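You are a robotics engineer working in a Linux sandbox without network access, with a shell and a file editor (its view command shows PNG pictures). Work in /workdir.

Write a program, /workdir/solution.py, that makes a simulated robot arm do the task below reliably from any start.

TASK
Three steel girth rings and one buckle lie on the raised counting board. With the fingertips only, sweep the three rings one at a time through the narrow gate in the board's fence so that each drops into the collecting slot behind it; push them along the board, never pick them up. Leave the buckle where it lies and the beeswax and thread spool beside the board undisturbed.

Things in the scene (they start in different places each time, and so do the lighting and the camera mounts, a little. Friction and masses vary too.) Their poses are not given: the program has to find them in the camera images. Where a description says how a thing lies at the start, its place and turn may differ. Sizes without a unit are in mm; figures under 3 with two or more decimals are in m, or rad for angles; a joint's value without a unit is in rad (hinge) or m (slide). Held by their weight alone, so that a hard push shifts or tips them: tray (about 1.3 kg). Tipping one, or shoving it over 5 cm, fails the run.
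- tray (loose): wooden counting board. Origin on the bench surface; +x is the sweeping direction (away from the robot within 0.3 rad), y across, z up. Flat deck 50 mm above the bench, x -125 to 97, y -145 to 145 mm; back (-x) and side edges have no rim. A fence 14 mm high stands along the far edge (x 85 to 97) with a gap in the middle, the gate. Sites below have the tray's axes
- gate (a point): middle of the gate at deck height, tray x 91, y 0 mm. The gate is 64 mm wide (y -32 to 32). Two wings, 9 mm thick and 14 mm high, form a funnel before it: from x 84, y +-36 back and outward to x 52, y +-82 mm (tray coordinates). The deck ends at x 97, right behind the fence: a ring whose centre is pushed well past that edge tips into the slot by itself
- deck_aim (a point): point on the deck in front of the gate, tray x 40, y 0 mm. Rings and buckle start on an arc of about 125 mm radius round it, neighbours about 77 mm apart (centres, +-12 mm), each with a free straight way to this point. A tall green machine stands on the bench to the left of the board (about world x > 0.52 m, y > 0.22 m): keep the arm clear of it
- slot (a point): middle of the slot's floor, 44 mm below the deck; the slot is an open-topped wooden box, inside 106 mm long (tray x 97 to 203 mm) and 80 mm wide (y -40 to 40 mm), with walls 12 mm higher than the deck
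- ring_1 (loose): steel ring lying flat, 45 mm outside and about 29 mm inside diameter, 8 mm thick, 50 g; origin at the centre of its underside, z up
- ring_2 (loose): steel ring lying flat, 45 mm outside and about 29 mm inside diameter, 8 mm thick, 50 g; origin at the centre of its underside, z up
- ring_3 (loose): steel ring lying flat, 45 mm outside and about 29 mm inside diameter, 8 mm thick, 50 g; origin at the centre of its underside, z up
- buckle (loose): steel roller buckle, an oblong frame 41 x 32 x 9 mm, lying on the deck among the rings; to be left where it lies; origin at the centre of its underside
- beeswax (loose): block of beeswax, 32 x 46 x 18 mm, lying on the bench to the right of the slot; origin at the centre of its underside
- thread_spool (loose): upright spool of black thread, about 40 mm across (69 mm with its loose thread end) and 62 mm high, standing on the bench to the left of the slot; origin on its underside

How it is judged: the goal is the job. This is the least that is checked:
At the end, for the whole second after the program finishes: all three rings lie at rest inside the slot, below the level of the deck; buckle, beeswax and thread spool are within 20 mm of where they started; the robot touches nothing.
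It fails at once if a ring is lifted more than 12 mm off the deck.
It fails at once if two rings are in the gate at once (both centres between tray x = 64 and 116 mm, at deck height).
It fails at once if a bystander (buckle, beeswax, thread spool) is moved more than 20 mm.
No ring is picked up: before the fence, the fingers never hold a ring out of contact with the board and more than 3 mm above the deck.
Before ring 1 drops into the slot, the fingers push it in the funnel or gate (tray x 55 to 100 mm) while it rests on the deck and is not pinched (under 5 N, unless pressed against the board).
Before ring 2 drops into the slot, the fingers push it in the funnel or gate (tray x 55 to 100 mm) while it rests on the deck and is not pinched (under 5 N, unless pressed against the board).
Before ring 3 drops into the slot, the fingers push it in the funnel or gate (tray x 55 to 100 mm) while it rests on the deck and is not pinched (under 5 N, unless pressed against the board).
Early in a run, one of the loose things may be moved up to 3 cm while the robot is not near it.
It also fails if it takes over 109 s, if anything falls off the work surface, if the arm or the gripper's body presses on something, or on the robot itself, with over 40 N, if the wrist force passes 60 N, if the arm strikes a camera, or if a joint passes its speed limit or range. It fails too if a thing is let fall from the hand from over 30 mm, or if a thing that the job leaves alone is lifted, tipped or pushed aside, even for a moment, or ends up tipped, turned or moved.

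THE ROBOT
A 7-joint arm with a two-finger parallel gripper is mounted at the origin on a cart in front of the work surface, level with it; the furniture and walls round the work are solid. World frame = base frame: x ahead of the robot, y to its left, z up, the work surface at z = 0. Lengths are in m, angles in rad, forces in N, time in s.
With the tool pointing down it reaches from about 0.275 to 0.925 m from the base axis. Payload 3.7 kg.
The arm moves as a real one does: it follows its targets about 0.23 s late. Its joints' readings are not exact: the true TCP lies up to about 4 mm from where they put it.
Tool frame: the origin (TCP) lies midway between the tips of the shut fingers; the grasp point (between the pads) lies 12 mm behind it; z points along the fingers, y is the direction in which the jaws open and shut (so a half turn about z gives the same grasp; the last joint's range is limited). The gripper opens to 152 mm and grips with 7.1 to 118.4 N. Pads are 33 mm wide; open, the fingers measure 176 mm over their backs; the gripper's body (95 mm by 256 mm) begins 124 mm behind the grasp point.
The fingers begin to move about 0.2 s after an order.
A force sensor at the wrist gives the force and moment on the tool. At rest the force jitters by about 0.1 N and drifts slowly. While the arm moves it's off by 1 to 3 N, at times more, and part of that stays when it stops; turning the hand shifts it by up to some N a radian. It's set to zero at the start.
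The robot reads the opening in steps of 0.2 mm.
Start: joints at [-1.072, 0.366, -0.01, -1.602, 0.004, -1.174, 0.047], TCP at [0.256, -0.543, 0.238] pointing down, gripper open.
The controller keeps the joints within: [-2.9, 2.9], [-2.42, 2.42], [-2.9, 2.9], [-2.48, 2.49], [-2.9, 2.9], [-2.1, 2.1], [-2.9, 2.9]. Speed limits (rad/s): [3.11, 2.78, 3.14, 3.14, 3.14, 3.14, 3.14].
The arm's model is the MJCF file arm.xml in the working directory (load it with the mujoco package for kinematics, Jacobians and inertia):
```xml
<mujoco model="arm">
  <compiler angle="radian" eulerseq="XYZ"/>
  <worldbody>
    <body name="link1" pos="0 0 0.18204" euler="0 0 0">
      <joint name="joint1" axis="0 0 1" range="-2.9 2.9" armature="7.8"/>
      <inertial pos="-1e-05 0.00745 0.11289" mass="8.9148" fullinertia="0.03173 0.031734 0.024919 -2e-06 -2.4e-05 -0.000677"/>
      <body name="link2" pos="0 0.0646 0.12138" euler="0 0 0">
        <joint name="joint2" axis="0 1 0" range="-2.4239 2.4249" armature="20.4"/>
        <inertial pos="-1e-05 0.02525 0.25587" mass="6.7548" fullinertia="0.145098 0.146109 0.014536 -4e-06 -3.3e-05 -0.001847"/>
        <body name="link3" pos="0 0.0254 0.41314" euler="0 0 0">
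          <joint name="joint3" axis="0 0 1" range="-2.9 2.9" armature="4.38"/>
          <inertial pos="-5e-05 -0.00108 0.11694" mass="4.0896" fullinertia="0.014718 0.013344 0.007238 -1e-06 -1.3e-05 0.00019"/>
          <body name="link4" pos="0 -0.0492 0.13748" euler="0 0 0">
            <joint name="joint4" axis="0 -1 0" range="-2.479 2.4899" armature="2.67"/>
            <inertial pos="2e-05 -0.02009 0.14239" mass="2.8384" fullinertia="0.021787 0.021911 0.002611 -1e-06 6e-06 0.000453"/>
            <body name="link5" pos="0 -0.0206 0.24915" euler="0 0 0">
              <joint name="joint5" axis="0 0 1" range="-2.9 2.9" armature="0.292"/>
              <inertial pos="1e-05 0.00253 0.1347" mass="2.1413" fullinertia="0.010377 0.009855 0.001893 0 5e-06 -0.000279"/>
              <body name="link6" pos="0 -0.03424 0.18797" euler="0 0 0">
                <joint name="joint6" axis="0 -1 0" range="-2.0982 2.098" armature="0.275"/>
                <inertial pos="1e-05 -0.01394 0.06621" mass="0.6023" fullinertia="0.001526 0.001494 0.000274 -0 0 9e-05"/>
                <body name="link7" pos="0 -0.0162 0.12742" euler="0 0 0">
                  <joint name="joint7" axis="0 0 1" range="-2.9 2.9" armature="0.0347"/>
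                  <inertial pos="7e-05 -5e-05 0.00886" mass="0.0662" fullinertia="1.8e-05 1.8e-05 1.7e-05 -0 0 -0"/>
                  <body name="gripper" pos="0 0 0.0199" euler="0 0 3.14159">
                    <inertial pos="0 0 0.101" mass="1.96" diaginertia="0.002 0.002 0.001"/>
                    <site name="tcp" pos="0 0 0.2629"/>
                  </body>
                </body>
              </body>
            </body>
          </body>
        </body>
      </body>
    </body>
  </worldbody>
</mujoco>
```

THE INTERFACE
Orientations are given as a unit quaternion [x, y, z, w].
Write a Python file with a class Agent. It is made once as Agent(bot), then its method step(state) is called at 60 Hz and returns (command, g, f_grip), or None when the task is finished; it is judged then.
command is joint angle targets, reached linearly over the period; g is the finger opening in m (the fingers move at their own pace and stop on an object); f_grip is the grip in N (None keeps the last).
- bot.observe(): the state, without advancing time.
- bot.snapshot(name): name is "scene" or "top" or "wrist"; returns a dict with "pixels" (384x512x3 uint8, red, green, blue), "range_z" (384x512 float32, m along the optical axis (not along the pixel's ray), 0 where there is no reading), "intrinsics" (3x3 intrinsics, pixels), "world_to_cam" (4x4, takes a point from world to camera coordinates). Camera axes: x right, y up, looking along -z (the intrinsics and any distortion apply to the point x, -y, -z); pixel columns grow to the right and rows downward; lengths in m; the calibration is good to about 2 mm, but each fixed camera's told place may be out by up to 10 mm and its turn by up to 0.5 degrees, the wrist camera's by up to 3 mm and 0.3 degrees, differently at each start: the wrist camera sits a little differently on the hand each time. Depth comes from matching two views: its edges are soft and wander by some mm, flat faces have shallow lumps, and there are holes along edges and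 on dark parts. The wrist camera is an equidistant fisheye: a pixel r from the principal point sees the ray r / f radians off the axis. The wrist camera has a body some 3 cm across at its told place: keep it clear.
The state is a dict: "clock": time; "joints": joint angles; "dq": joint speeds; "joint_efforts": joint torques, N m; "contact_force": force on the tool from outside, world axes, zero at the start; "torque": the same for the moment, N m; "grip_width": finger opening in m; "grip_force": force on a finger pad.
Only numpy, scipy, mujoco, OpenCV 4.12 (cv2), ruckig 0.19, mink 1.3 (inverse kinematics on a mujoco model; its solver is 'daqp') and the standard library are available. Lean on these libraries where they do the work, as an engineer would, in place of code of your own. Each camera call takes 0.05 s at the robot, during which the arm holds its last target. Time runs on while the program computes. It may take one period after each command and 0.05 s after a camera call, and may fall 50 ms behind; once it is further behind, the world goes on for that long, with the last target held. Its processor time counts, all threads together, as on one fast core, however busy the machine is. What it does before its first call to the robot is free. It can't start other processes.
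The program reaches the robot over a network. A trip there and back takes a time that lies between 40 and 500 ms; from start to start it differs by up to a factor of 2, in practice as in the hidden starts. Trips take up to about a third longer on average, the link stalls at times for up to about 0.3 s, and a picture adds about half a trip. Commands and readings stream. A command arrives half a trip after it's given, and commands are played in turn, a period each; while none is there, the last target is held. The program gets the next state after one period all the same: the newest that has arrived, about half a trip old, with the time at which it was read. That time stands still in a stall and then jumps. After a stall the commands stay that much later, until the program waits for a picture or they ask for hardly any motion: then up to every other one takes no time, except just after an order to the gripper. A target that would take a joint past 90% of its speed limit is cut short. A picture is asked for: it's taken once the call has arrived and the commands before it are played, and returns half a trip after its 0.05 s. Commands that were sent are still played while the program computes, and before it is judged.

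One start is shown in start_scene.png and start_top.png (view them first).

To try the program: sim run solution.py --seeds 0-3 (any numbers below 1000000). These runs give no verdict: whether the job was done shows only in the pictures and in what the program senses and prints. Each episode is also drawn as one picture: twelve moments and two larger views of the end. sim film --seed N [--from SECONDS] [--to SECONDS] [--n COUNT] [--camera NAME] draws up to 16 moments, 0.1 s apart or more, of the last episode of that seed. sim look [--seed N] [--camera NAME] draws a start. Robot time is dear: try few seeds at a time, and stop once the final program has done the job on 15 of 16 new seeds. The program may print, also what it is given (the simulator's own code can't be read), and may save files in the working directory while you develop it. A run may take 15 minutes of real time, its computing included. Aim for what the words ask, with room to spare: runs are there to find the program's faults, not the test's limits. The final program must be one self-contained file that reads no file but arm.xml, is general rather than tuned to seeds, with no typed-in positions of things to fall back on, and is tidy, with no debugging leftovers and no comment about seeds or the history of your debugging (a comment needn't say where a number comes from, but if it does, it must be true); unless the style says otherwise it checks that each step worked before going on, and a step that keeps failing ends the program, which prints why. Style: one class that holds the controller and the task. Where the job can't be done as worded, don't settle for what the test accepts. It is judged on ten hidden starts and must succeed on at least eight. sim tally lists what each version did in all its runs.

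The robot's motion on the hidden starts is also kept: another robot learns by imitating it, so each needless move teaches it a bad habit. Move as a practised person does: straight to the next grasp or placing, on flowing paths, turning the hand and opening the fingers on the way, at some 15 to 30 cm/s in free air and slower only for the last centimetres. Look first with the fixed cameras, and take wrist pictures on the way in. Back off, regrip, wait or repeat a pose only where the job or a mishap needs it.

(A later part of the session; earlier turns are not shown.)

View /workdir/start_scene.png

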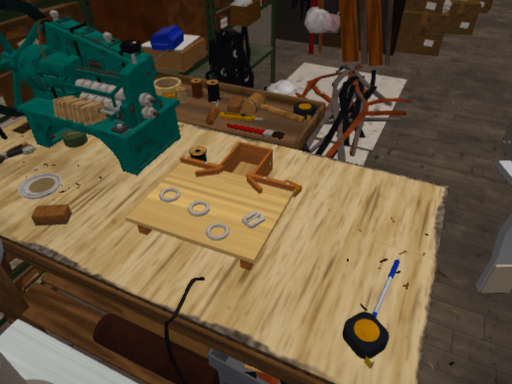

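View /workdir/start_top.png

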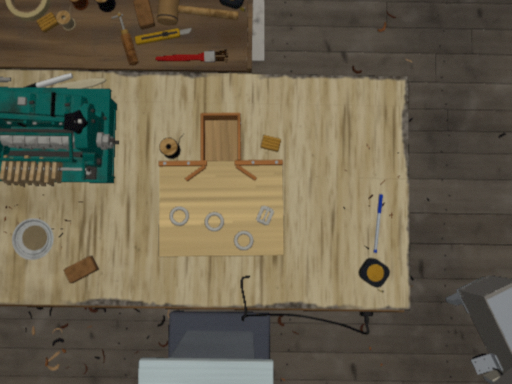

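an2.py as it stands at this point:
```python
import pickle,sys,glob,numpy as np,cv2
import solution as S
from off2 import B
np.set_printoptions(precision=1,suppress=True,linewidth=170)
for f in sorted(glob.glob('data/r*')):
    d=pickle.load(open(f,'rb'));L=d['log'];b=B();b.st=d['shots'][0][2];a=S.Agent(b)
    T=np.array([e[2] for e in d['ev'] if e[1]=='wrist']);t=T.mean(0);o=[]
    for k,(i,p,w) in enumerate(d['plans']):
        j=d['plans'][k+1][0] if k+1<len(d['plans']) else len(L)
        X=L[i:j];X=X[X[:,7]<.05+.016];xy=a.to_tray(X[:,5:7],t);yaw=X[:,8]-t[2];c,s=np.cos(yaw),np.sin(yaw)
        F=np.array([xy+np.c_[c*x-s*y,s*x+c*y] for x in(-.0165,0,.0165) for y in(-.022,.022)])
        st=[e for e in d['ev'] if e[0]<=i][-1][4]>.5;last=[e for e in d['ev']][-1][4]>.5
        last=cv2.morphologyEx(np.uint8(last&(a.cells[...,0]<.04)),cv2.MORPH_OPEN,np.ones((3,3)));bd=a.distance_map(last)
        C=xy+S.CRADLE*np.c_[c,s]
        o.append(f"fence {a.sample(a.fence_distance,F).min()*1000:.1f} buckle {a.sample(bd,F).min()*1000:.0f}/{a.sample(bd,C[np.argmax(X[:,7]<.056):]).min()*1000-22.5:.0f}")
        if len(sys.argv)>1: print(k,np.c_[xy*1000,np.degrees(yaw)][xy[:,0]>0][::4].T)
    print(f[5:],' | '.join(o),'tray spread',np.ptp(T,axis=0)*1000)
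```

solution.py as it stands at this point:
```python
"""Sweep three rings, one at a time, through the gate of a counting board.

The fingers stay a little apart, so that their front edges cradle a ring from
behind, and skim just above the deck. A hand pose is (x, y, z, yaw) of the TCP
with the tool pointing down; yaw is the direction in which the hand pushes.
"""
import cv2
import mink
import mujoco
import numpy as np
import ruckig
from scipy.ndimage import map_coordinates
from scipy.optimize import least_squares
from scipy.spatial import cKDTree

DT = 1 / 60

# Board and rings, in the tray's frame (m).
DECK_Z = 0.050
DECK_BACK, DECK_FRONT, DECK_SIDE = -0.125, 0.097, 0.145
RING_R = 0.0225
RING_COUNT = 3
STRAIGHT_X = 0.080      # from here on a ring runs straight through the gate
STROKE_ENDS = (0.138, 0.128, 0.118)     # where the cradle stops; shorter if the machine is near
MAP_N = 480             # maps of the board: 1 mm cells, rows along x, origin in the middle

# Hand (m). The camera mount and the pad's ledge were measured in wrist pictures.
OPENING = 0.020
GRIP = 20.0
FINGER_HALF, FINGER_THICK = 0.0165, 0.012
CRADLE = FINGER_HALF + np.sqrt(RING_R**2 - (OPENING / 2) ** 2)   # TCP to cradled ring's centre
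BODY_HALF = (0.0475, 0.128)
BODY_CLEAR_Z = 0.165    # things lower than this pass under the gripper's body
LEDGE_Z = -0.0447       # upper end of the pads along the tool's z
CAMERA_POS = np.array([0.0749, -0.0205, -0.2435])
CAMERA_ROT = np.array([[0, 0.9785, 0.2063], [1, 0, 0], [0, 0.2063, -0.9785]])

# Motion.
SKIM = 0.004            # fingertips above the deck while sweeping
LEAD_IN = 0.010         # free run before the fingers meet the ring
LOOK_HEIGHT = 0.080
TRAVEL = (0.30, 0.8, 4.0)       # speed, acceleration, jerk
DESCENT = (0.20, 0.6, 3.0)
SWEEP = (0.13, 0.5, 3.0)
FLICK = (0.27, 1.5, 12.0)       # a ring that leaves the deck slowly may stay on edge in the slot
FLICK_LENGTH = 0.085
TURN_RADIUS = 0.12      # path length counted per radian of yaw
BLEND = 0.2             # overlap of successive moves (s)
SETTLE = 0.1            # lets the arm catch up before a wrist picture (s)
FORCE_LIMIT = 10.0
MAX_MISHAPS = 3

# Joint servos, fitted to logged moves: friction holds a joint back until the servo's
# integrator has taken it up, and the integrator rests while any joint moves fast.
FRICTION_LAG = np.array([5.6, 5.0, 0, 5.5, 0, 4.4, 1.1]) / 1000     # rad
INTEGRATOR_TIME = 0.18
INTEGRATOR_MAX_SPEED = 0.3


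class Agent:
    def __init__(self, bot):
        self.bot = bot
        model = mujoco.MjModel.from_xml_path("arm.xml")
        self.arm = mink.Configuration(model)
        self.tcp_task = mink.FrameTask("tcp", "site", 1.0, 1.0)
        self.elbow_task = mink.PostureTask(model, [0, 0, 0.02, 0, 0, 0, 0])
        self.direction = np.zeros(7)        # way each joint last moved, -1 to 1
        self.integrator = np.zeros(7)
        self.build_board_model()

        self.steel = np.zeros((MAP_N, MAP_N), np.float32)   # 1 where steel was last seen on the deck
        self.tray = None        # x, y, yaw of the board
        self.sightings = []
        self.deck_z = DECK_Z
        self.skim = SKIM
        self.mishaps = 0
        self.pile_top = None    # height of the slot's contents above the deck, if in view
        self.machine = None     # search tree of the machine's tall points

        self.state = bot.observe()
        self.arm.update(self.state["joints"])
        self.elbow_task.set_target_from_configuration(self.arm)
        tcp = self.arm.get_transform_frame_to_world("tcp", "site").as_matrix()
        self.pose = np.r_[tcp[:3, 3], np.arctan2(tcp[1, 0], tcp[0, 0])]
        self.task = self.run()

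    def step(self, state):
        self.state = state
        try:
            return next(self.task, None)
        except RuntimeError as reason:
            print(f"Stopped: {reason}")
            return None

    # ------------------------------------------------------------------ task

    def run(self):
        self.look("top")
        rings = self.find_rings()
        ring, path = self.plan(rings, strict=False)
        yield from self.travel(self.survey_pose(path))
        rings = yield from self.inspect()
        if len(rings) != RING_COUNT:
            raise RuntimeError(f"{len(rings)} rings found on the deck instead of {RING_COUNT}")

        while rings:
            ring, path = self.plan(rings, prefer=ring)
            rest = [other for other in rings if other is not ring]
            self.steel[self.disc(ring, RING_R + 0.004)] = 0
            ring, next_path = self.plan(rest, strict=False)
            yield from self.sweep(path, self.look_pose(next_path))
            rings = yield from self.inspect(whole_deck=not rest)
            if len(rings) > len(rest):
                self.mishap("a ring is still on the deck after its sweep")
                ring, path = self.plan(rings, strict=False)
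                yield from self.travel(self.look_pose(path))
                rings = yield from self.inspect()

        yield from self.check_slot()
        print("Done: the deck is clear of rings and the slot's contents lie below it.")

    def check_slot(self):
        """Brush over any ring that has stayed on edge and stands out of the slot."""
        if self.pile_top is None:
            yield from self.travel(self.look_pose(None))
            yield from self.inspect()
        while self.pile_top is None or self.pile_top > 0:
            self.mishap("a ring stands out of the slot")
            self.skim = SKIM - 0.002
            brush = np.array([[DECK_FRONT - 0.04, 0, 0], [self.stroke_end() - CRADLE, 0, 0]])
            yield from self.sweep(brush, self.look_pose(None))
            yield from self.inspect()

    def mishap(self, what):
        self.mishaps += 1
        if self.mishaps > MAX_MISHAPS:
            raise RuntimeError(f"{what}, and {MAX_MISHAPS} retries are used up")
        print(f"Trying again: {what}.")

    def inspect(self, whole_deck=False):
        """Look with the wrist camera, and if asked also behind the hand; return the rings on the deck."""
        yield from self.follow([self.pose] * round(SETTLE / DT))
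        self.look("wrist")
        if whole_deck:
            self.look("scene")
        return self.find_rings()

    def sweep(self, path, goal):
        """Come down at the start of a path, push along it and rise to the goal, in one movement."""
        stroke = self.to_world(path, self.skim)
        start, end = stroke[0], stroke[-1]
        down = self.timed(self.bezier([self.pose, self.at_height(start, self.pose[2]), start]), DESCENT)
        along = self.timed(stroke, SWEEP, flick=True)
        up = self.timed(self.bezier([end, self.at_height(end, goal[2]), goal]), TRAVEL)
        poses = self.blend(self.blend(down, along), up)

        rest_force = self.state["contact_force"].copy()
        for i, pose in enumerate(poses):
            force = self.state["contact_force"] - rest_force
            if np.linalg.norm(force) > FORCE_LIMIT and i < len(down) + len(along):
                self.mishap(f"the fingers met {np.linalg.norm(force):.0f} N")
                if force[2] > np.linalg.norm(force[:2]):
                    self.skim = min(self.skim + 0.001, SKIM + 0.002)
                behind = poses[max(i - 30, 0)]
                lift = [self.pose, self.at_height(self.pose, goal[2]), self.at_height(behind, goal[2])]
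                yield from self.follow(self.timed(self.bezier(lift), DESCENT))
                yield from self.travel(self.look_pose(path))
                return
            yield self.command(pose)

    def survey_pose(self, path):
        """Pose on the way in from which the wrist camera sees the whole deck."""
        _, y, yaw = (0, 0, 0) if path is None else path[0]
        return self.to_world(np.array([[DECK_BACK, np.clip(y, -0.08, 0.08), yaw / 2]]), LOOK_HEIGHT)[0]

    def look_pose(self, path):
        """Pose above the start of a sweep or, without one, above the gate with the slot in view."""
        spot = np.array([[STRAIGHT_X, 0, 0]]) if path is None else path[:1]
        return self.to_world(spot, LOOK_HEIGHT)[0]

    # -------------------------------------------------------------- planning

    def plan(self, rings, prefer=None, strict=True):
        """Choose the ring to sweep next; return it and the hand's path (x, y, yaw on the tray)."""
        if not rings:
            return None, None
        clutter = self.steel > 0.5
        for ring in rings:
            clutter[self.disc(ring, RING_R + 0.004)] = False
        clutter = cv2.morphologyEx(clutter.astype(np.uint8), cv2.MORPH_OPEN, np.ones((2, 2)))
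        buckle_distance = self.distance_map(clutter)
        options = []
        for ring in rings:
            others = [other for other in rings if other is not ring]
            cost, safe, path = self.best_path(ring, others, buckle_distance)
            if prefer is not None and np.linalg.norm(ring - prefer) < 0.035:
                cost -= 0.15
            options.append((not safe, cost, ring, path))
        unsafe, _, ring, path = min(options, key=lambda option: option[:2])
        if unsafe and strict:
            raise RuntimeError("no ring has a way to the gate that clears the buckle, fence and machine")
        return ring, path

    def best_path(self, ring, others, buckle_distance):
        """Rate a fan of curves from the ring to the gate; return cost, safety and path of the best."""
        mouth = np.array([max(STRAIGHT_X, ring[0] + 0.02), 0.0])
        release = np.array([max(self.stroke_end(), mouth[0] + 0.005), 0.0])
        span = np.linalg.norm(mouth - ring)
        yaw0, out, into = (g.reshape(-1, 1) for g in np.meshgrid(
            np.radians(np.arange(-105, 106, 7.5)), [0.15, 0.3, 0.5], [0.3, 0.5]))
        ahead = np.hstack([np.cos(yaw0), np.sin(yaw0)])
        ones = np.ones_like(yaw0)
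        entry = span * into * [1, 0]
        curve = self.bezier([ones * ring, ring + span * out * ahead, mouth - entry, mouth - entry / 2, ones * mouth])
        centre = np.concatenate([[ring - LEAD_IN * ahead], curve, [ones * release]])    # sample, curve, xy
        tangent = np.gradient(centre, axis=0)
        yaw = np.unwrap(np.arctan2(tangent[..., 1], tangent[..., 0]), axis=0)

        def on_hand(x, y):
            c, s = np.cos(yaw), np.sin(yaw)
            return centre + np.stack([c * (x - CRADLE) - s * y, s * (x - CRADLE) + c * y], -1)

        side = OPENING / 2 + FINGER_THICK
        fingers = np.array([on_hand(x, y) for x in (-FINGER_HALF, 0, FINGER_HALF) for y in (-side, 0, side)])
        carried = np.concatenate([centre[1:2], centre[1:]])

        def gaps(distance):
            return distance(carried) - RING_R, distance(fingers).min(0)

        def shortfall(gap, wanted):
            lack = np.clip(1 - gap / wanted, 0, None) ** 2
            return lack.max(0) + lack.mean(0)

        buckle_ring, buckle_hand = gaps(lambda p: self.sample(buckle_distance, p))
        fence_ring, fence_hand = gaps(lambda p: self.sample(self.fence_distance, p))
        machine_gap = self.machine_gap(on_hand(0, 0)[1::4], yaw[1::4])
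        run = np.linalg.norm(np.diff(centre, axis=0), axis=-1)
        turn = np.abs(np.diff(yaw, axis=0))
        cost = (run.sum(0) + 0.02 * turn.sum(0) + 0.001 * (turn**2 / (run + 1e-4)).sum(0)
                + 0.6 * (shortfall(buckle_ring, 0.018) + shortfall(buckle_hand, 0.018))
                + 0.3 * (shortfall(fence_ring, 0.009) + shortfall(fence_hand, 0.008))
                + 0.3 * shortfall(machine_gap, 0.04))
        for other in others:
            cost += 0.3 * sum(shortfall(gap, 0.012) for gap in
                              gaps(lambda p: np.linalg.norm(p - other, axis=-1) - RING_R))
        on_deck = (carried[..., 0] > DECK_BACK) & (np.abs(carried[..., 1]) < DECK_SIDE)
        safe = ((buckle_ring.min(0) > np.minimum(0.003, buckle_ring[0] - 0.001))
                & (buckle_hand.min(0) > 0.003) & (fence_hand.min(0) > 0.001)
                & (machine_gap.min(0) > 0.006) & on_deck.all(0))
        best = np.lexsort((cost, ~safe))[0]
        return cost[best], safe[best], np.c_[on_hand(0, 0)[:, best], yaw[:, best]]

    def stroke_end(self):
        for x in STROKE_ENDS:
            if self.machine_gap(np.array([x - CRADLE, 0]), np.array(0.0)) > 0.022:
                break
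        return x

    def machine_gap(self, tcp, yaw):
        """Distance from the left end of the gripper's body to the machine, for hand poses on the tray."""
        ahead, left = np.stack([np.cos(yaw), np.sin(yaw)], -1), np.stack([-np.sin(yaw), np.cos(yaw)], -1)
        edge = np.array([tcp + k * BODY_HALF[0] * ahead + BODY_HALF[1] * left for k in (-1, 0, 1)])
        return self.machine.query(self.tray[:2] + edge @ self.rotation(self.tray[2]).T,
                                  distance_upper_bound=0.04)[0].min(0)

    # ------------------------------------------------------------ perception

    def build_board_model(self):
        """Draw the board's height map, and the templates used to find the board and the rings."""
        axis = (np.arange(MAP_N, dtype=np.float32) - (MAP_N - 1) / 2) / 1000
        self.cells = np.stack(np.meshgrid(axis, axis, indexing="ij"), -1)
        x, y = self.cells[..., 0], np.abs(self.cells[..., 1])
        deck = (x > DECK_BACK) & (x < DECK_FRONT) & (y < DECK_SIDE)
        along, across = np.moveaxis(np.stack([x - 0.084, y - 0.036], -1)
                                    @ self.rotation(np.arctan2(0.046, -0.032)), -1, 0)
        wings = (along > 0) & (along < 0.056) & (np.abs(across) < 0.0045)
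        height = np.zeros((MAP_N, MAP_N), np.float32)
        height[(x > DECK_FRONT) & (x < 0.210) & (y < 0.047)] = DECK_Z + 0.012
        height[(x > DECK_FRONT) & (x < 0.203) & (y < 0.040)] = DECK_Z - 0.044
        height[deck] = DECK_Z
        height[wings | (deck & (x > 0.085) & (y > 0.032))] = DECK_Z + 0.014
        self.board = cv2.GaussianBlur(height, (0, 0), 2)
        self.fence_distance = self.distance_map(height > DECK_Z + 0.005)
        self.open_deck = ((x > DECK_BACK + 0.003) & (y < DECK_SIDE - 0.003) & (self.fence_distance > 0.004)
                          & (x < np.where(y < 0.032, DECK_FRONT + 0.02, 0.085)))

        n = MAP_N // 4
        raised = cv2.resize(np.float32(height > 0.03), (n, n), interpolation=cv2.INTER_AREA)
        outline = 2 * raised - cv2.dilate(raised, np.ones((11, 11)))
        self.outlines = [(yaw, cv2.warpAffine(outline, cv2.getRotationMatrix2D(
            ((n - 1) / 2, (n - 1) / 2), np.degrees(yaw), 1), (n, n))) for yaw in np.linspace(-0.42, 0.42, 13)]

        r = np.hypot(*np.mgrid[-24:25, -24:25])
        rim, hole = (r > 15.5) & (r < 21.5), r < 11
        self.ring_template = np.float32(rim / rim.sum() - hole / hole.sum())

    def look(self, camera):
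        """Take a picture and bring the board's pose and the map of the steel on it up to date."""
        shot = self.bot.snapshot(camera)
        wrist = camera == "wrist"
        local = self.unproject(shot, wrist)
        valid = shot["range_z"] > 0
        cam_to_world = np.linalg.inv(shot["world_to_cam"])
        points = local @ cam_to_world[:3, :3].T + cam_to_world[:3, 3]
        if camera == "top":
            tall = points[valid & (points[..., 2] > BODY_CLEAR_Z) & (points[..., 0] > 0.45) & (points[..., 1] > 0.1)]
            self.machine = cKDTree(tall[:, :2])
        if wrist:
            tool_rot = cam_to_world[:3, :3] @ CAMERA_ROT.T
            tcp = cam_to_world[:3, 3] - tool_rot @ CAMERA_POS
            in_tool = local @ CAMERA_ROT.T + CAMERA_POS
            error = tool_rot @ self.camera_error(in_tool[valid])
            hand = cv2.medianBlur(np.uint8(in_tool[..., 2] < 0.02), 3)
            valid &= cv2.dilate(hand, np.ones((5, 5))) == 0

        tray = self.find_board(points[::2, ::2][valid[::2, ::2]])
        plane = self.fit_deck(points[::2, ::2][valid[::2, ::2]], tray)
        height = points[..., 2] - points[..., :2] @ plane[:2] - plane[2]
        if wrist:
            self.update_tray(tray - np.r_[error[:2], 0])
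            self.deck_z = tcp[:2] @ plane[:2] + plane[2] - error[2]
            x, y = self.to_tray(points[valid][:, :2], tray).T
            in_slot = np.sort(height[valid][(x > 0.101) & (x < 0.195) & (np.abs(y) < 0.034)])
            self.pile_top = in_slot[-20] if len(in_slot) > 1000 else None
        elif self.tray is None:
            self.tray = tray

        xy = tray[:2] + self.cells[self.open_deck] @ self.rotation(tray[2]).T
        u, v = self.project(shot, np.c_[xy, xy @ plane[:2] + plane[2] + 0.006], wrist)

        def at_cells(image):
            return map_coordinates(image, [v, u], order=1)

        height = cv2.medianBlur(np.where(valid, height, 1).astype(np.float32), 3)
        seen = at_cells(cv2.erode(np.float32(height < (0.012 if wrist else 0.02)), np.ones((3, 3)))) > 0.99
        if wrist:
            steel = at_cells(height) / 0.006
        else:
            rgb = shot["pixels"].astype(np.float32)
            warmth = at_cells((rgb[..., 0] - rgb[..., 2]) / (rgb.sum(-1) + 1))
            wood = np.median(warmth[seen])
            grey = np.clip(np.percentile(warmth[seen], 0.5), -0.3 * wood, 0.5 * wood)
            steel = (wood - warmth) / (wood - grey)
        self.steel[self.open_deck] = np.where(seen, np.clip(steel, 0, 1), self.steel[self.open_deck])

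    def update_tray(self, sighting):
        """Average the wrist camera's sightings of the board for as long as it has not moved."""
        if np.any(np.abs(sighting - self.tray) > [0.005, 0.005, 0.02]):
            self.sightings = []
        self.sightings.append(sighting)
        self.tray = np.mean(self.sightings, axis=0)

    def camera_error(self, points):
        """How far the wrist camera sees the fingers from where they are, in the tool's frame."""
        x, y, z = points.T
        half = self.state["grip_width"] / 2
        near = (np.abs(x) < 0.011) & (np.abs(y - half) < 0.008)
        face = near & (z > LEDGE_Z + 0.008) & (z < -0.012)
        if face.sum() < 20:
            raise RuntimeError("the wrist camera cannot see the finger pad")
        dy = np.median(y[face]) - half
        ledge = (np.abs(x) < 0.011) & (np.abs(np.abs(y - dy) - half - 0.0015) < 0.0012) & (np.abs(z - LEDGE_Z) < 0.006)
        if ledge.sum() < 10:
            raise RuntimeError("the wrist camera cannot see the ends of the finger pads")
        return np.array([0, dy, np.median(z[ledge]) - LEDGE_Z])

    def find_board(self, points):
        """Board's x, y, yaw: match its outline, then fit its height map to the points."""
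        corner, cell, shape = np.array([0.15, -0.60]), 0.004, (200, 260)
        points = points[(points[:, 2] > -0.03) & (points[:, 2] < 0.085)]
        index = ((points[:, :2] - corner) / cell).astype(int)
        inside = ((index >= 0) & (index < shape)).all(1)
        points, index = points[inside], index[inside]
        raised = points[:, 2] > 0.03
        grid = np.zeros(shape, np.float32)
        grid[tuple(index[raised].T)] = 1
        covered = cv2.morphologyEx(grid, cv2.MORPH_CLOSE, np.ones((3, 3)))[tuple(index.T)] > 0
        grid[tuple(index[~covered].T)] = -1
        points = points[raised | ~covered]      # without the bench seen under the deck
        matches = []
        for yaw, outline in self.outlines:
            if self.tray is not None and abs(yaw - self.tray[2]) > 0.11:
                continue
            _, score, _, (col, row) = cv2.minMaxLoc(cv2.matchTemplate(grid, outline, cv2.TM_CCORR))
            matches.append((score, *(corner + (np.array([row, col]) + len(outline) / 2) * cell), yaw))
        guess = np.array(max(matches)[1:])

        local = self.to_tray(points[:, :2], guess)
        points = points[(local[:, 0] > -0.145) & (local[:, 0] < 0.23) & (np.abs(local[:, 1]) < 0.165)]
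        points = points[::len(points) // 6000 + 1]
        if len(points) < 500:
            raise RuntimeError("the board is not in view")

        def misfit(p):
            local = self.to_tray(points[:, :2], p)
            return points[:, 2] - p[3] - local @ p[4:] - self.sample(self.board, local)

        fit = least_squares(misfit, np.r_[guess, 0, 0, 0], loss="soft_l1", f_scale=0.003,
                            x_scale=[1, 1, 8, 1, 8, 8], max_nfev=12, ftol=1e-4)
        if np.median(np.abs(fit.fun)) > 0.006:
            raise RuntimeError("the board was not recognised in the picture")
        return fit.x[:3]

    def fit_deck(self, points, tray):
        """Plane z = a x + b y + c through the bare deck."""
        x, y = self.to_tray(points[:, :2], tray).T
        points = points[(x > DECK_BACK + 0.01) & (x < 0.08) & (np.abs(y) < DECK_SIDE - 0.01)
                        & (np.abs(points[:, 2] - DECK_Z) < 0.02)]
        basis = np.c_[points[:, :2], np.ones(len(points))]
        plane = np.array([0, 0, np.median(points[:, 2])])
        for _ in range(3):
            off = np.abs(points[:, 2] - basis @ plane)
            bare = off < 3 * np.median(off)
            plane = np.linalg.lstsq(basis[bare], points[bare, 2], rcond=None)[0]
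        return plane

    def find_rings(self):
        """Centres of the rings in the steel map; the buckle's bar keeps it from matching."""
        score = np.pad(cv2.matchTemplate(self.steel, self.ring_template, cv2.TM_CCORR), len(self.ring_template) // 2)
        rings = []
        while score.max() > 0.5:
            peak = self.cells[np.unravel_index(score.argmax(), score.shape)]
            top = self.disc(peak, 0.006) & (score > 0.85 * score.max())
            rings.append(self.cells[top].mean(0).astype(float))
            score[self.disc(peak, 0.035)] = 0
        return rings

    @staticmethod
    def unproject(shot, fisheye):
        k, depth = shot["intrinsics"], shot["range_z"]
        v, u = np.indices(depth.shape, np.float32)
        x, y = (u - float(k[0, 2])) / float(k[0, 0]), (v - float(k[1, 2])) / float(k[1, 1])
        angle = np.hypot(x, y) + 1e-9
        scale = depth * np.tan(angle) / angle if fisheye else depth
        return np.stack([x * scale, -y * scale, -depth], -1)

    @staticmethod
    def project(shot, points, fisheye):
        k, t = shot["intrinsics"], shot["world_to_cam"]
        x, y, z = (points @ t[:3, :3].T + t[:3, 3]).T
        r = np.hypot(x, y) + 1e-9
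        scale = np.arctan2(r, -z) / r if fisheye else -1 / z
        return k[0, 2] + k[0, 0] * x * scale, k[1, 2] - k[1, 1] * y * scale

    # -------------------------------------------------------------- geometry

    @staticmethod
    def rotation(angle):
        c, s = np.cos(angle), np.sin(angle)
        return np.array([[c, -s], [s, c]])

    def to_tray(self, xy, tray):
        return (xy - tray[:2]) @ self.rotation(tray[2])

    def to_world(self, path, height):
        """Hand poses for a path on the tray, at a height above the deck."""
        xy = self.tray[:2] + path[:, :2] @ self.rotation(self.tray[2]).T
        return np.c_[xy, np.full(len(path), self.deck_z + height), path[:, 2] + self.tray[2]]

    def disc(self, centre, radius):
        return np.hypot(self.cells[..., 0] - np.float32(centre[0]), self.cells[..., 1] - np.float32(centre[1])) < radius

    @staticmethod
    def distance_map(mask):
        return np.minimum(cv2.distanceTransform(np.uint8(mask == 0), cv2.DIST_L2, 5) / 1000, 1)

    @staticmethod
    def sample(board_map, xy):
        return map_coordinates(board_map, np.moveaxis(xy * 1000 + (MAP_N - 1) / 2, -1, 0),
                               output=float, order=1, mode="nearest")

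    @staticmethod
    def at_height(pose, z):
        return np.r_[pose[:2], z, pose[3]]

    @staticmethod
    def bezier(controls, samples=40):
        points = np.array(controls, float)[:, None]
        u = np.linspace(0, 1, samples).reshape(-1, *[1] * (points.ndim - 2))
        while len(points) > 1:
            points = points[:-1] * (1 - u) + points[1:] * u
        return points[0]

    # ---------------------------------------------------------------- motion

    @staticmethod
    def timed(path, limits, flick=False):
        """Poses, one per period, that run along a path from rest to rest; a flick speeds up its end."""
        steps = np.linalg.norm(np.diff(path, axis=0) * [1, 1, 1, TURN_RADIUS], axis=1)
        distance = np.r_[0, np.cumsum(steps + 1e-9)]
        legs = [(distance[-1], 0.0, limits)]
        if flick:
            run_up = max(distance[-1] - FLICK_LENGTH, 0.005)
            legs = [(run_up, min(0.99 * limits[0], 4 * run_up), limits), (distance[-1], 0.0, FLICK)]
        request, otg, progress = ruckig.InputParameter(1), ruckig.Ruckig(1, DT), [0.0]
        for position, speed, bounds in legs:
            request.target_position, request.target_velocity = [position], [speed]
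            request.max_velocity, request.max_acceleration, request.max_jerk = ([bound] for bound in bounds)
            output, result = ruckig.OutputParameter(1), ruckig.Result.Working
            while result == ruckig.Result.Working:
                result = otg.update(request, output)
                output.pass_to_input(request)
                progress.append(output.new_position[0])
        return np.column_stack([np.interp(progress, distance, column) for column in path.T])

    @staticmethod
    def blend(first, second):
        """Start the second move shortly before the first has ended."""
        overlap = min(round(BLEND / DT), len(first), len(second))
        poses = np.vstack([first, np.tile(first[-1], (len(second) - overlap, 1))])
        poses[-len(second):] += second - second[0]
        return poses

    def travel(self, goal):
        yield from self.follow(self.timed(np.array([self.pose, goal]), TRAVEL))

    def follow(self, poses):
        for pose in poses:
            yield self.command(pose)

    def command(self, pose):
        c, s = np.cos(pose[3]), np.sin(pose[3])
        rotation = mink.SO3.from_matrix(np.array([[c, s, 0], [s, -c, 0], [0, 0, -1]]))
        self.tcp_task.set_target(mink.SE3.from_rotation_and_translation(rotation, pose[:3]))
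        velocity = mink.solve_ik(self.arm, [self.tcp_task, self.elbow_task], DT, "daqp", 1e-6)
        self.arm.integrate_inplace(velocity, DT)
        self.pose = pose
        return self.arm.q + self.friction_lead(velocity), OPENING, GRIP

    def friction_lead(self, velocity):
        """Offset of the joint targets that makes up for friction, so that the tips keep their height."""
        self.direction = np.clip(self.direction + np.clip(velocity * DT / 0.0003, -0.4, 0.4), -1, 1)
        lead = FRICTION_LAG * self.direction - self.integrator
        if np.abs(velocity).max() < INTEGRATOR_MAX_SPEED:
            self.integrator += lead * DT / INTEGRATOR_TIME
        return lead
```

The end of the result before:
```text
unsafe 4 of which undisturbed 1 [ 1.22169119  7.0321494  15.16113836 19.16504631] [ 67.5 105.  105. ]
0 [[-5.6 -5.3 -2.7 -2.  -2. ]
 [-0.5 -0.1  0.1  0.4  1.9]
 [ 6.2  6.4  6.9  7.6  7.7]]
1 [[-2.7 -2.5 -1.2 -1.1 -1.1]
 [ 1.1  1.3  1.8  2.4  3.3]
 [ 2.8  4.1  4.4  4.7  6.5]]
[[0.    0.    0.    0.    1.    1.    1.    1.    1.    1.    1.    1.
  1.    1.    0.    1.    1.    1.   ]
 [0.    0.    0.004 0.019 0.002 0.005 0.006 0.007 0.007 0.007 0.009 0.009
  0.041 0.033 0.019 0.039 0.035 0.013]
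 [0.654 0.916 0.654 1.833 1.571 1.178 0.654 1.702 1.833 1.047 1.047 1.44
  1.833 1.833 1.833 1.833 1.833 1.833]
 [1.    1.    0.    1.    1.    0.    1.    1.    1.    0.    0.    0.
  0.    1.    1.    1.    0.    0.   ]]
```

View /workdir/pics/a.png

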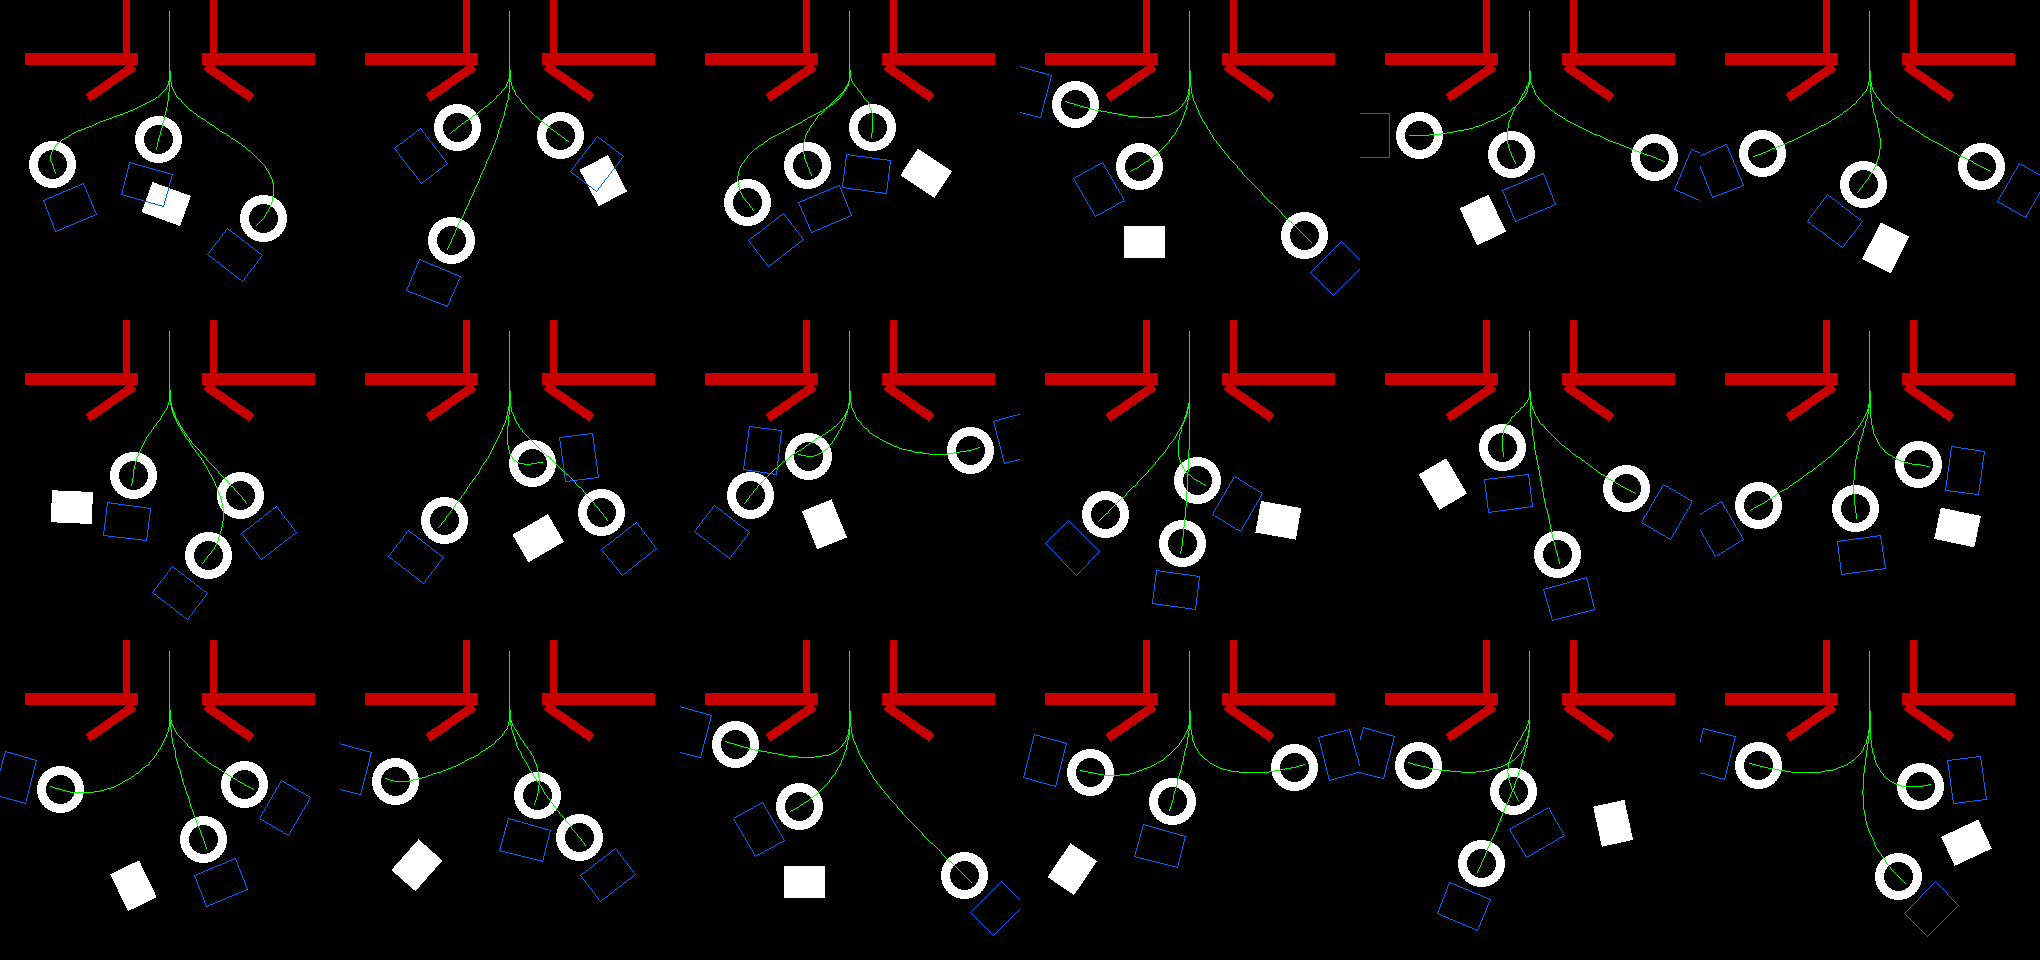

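```bash
cd /workdir; sed -i 's/np.arange(-105, 106, 7.5)), \[0.15, 0.3, 0.5\]/np.arange(-120, 121, 7.5)), [0.15, 0.3, 0.5, 0.9]/' solution.py; OMP_NUM_THREADS=1 python pl.py | head -1
mv data/r* old/ && cat solution.py wrap.txt > dev.py && sim run dev.py --seeds 11,16,31,1 | grep -v -e wrist\ -e scene -e drawn -e ' top ' && python an.py && python an2.py
```

View /workdir/pics/a.png

```text
unsafe 2 of which undisturbed 0 [ 4.91437427  9.35897268 15.81228225 19.22594096] [ 67.5  105.75 120.  ]
grep: scene: No such file or directory
```

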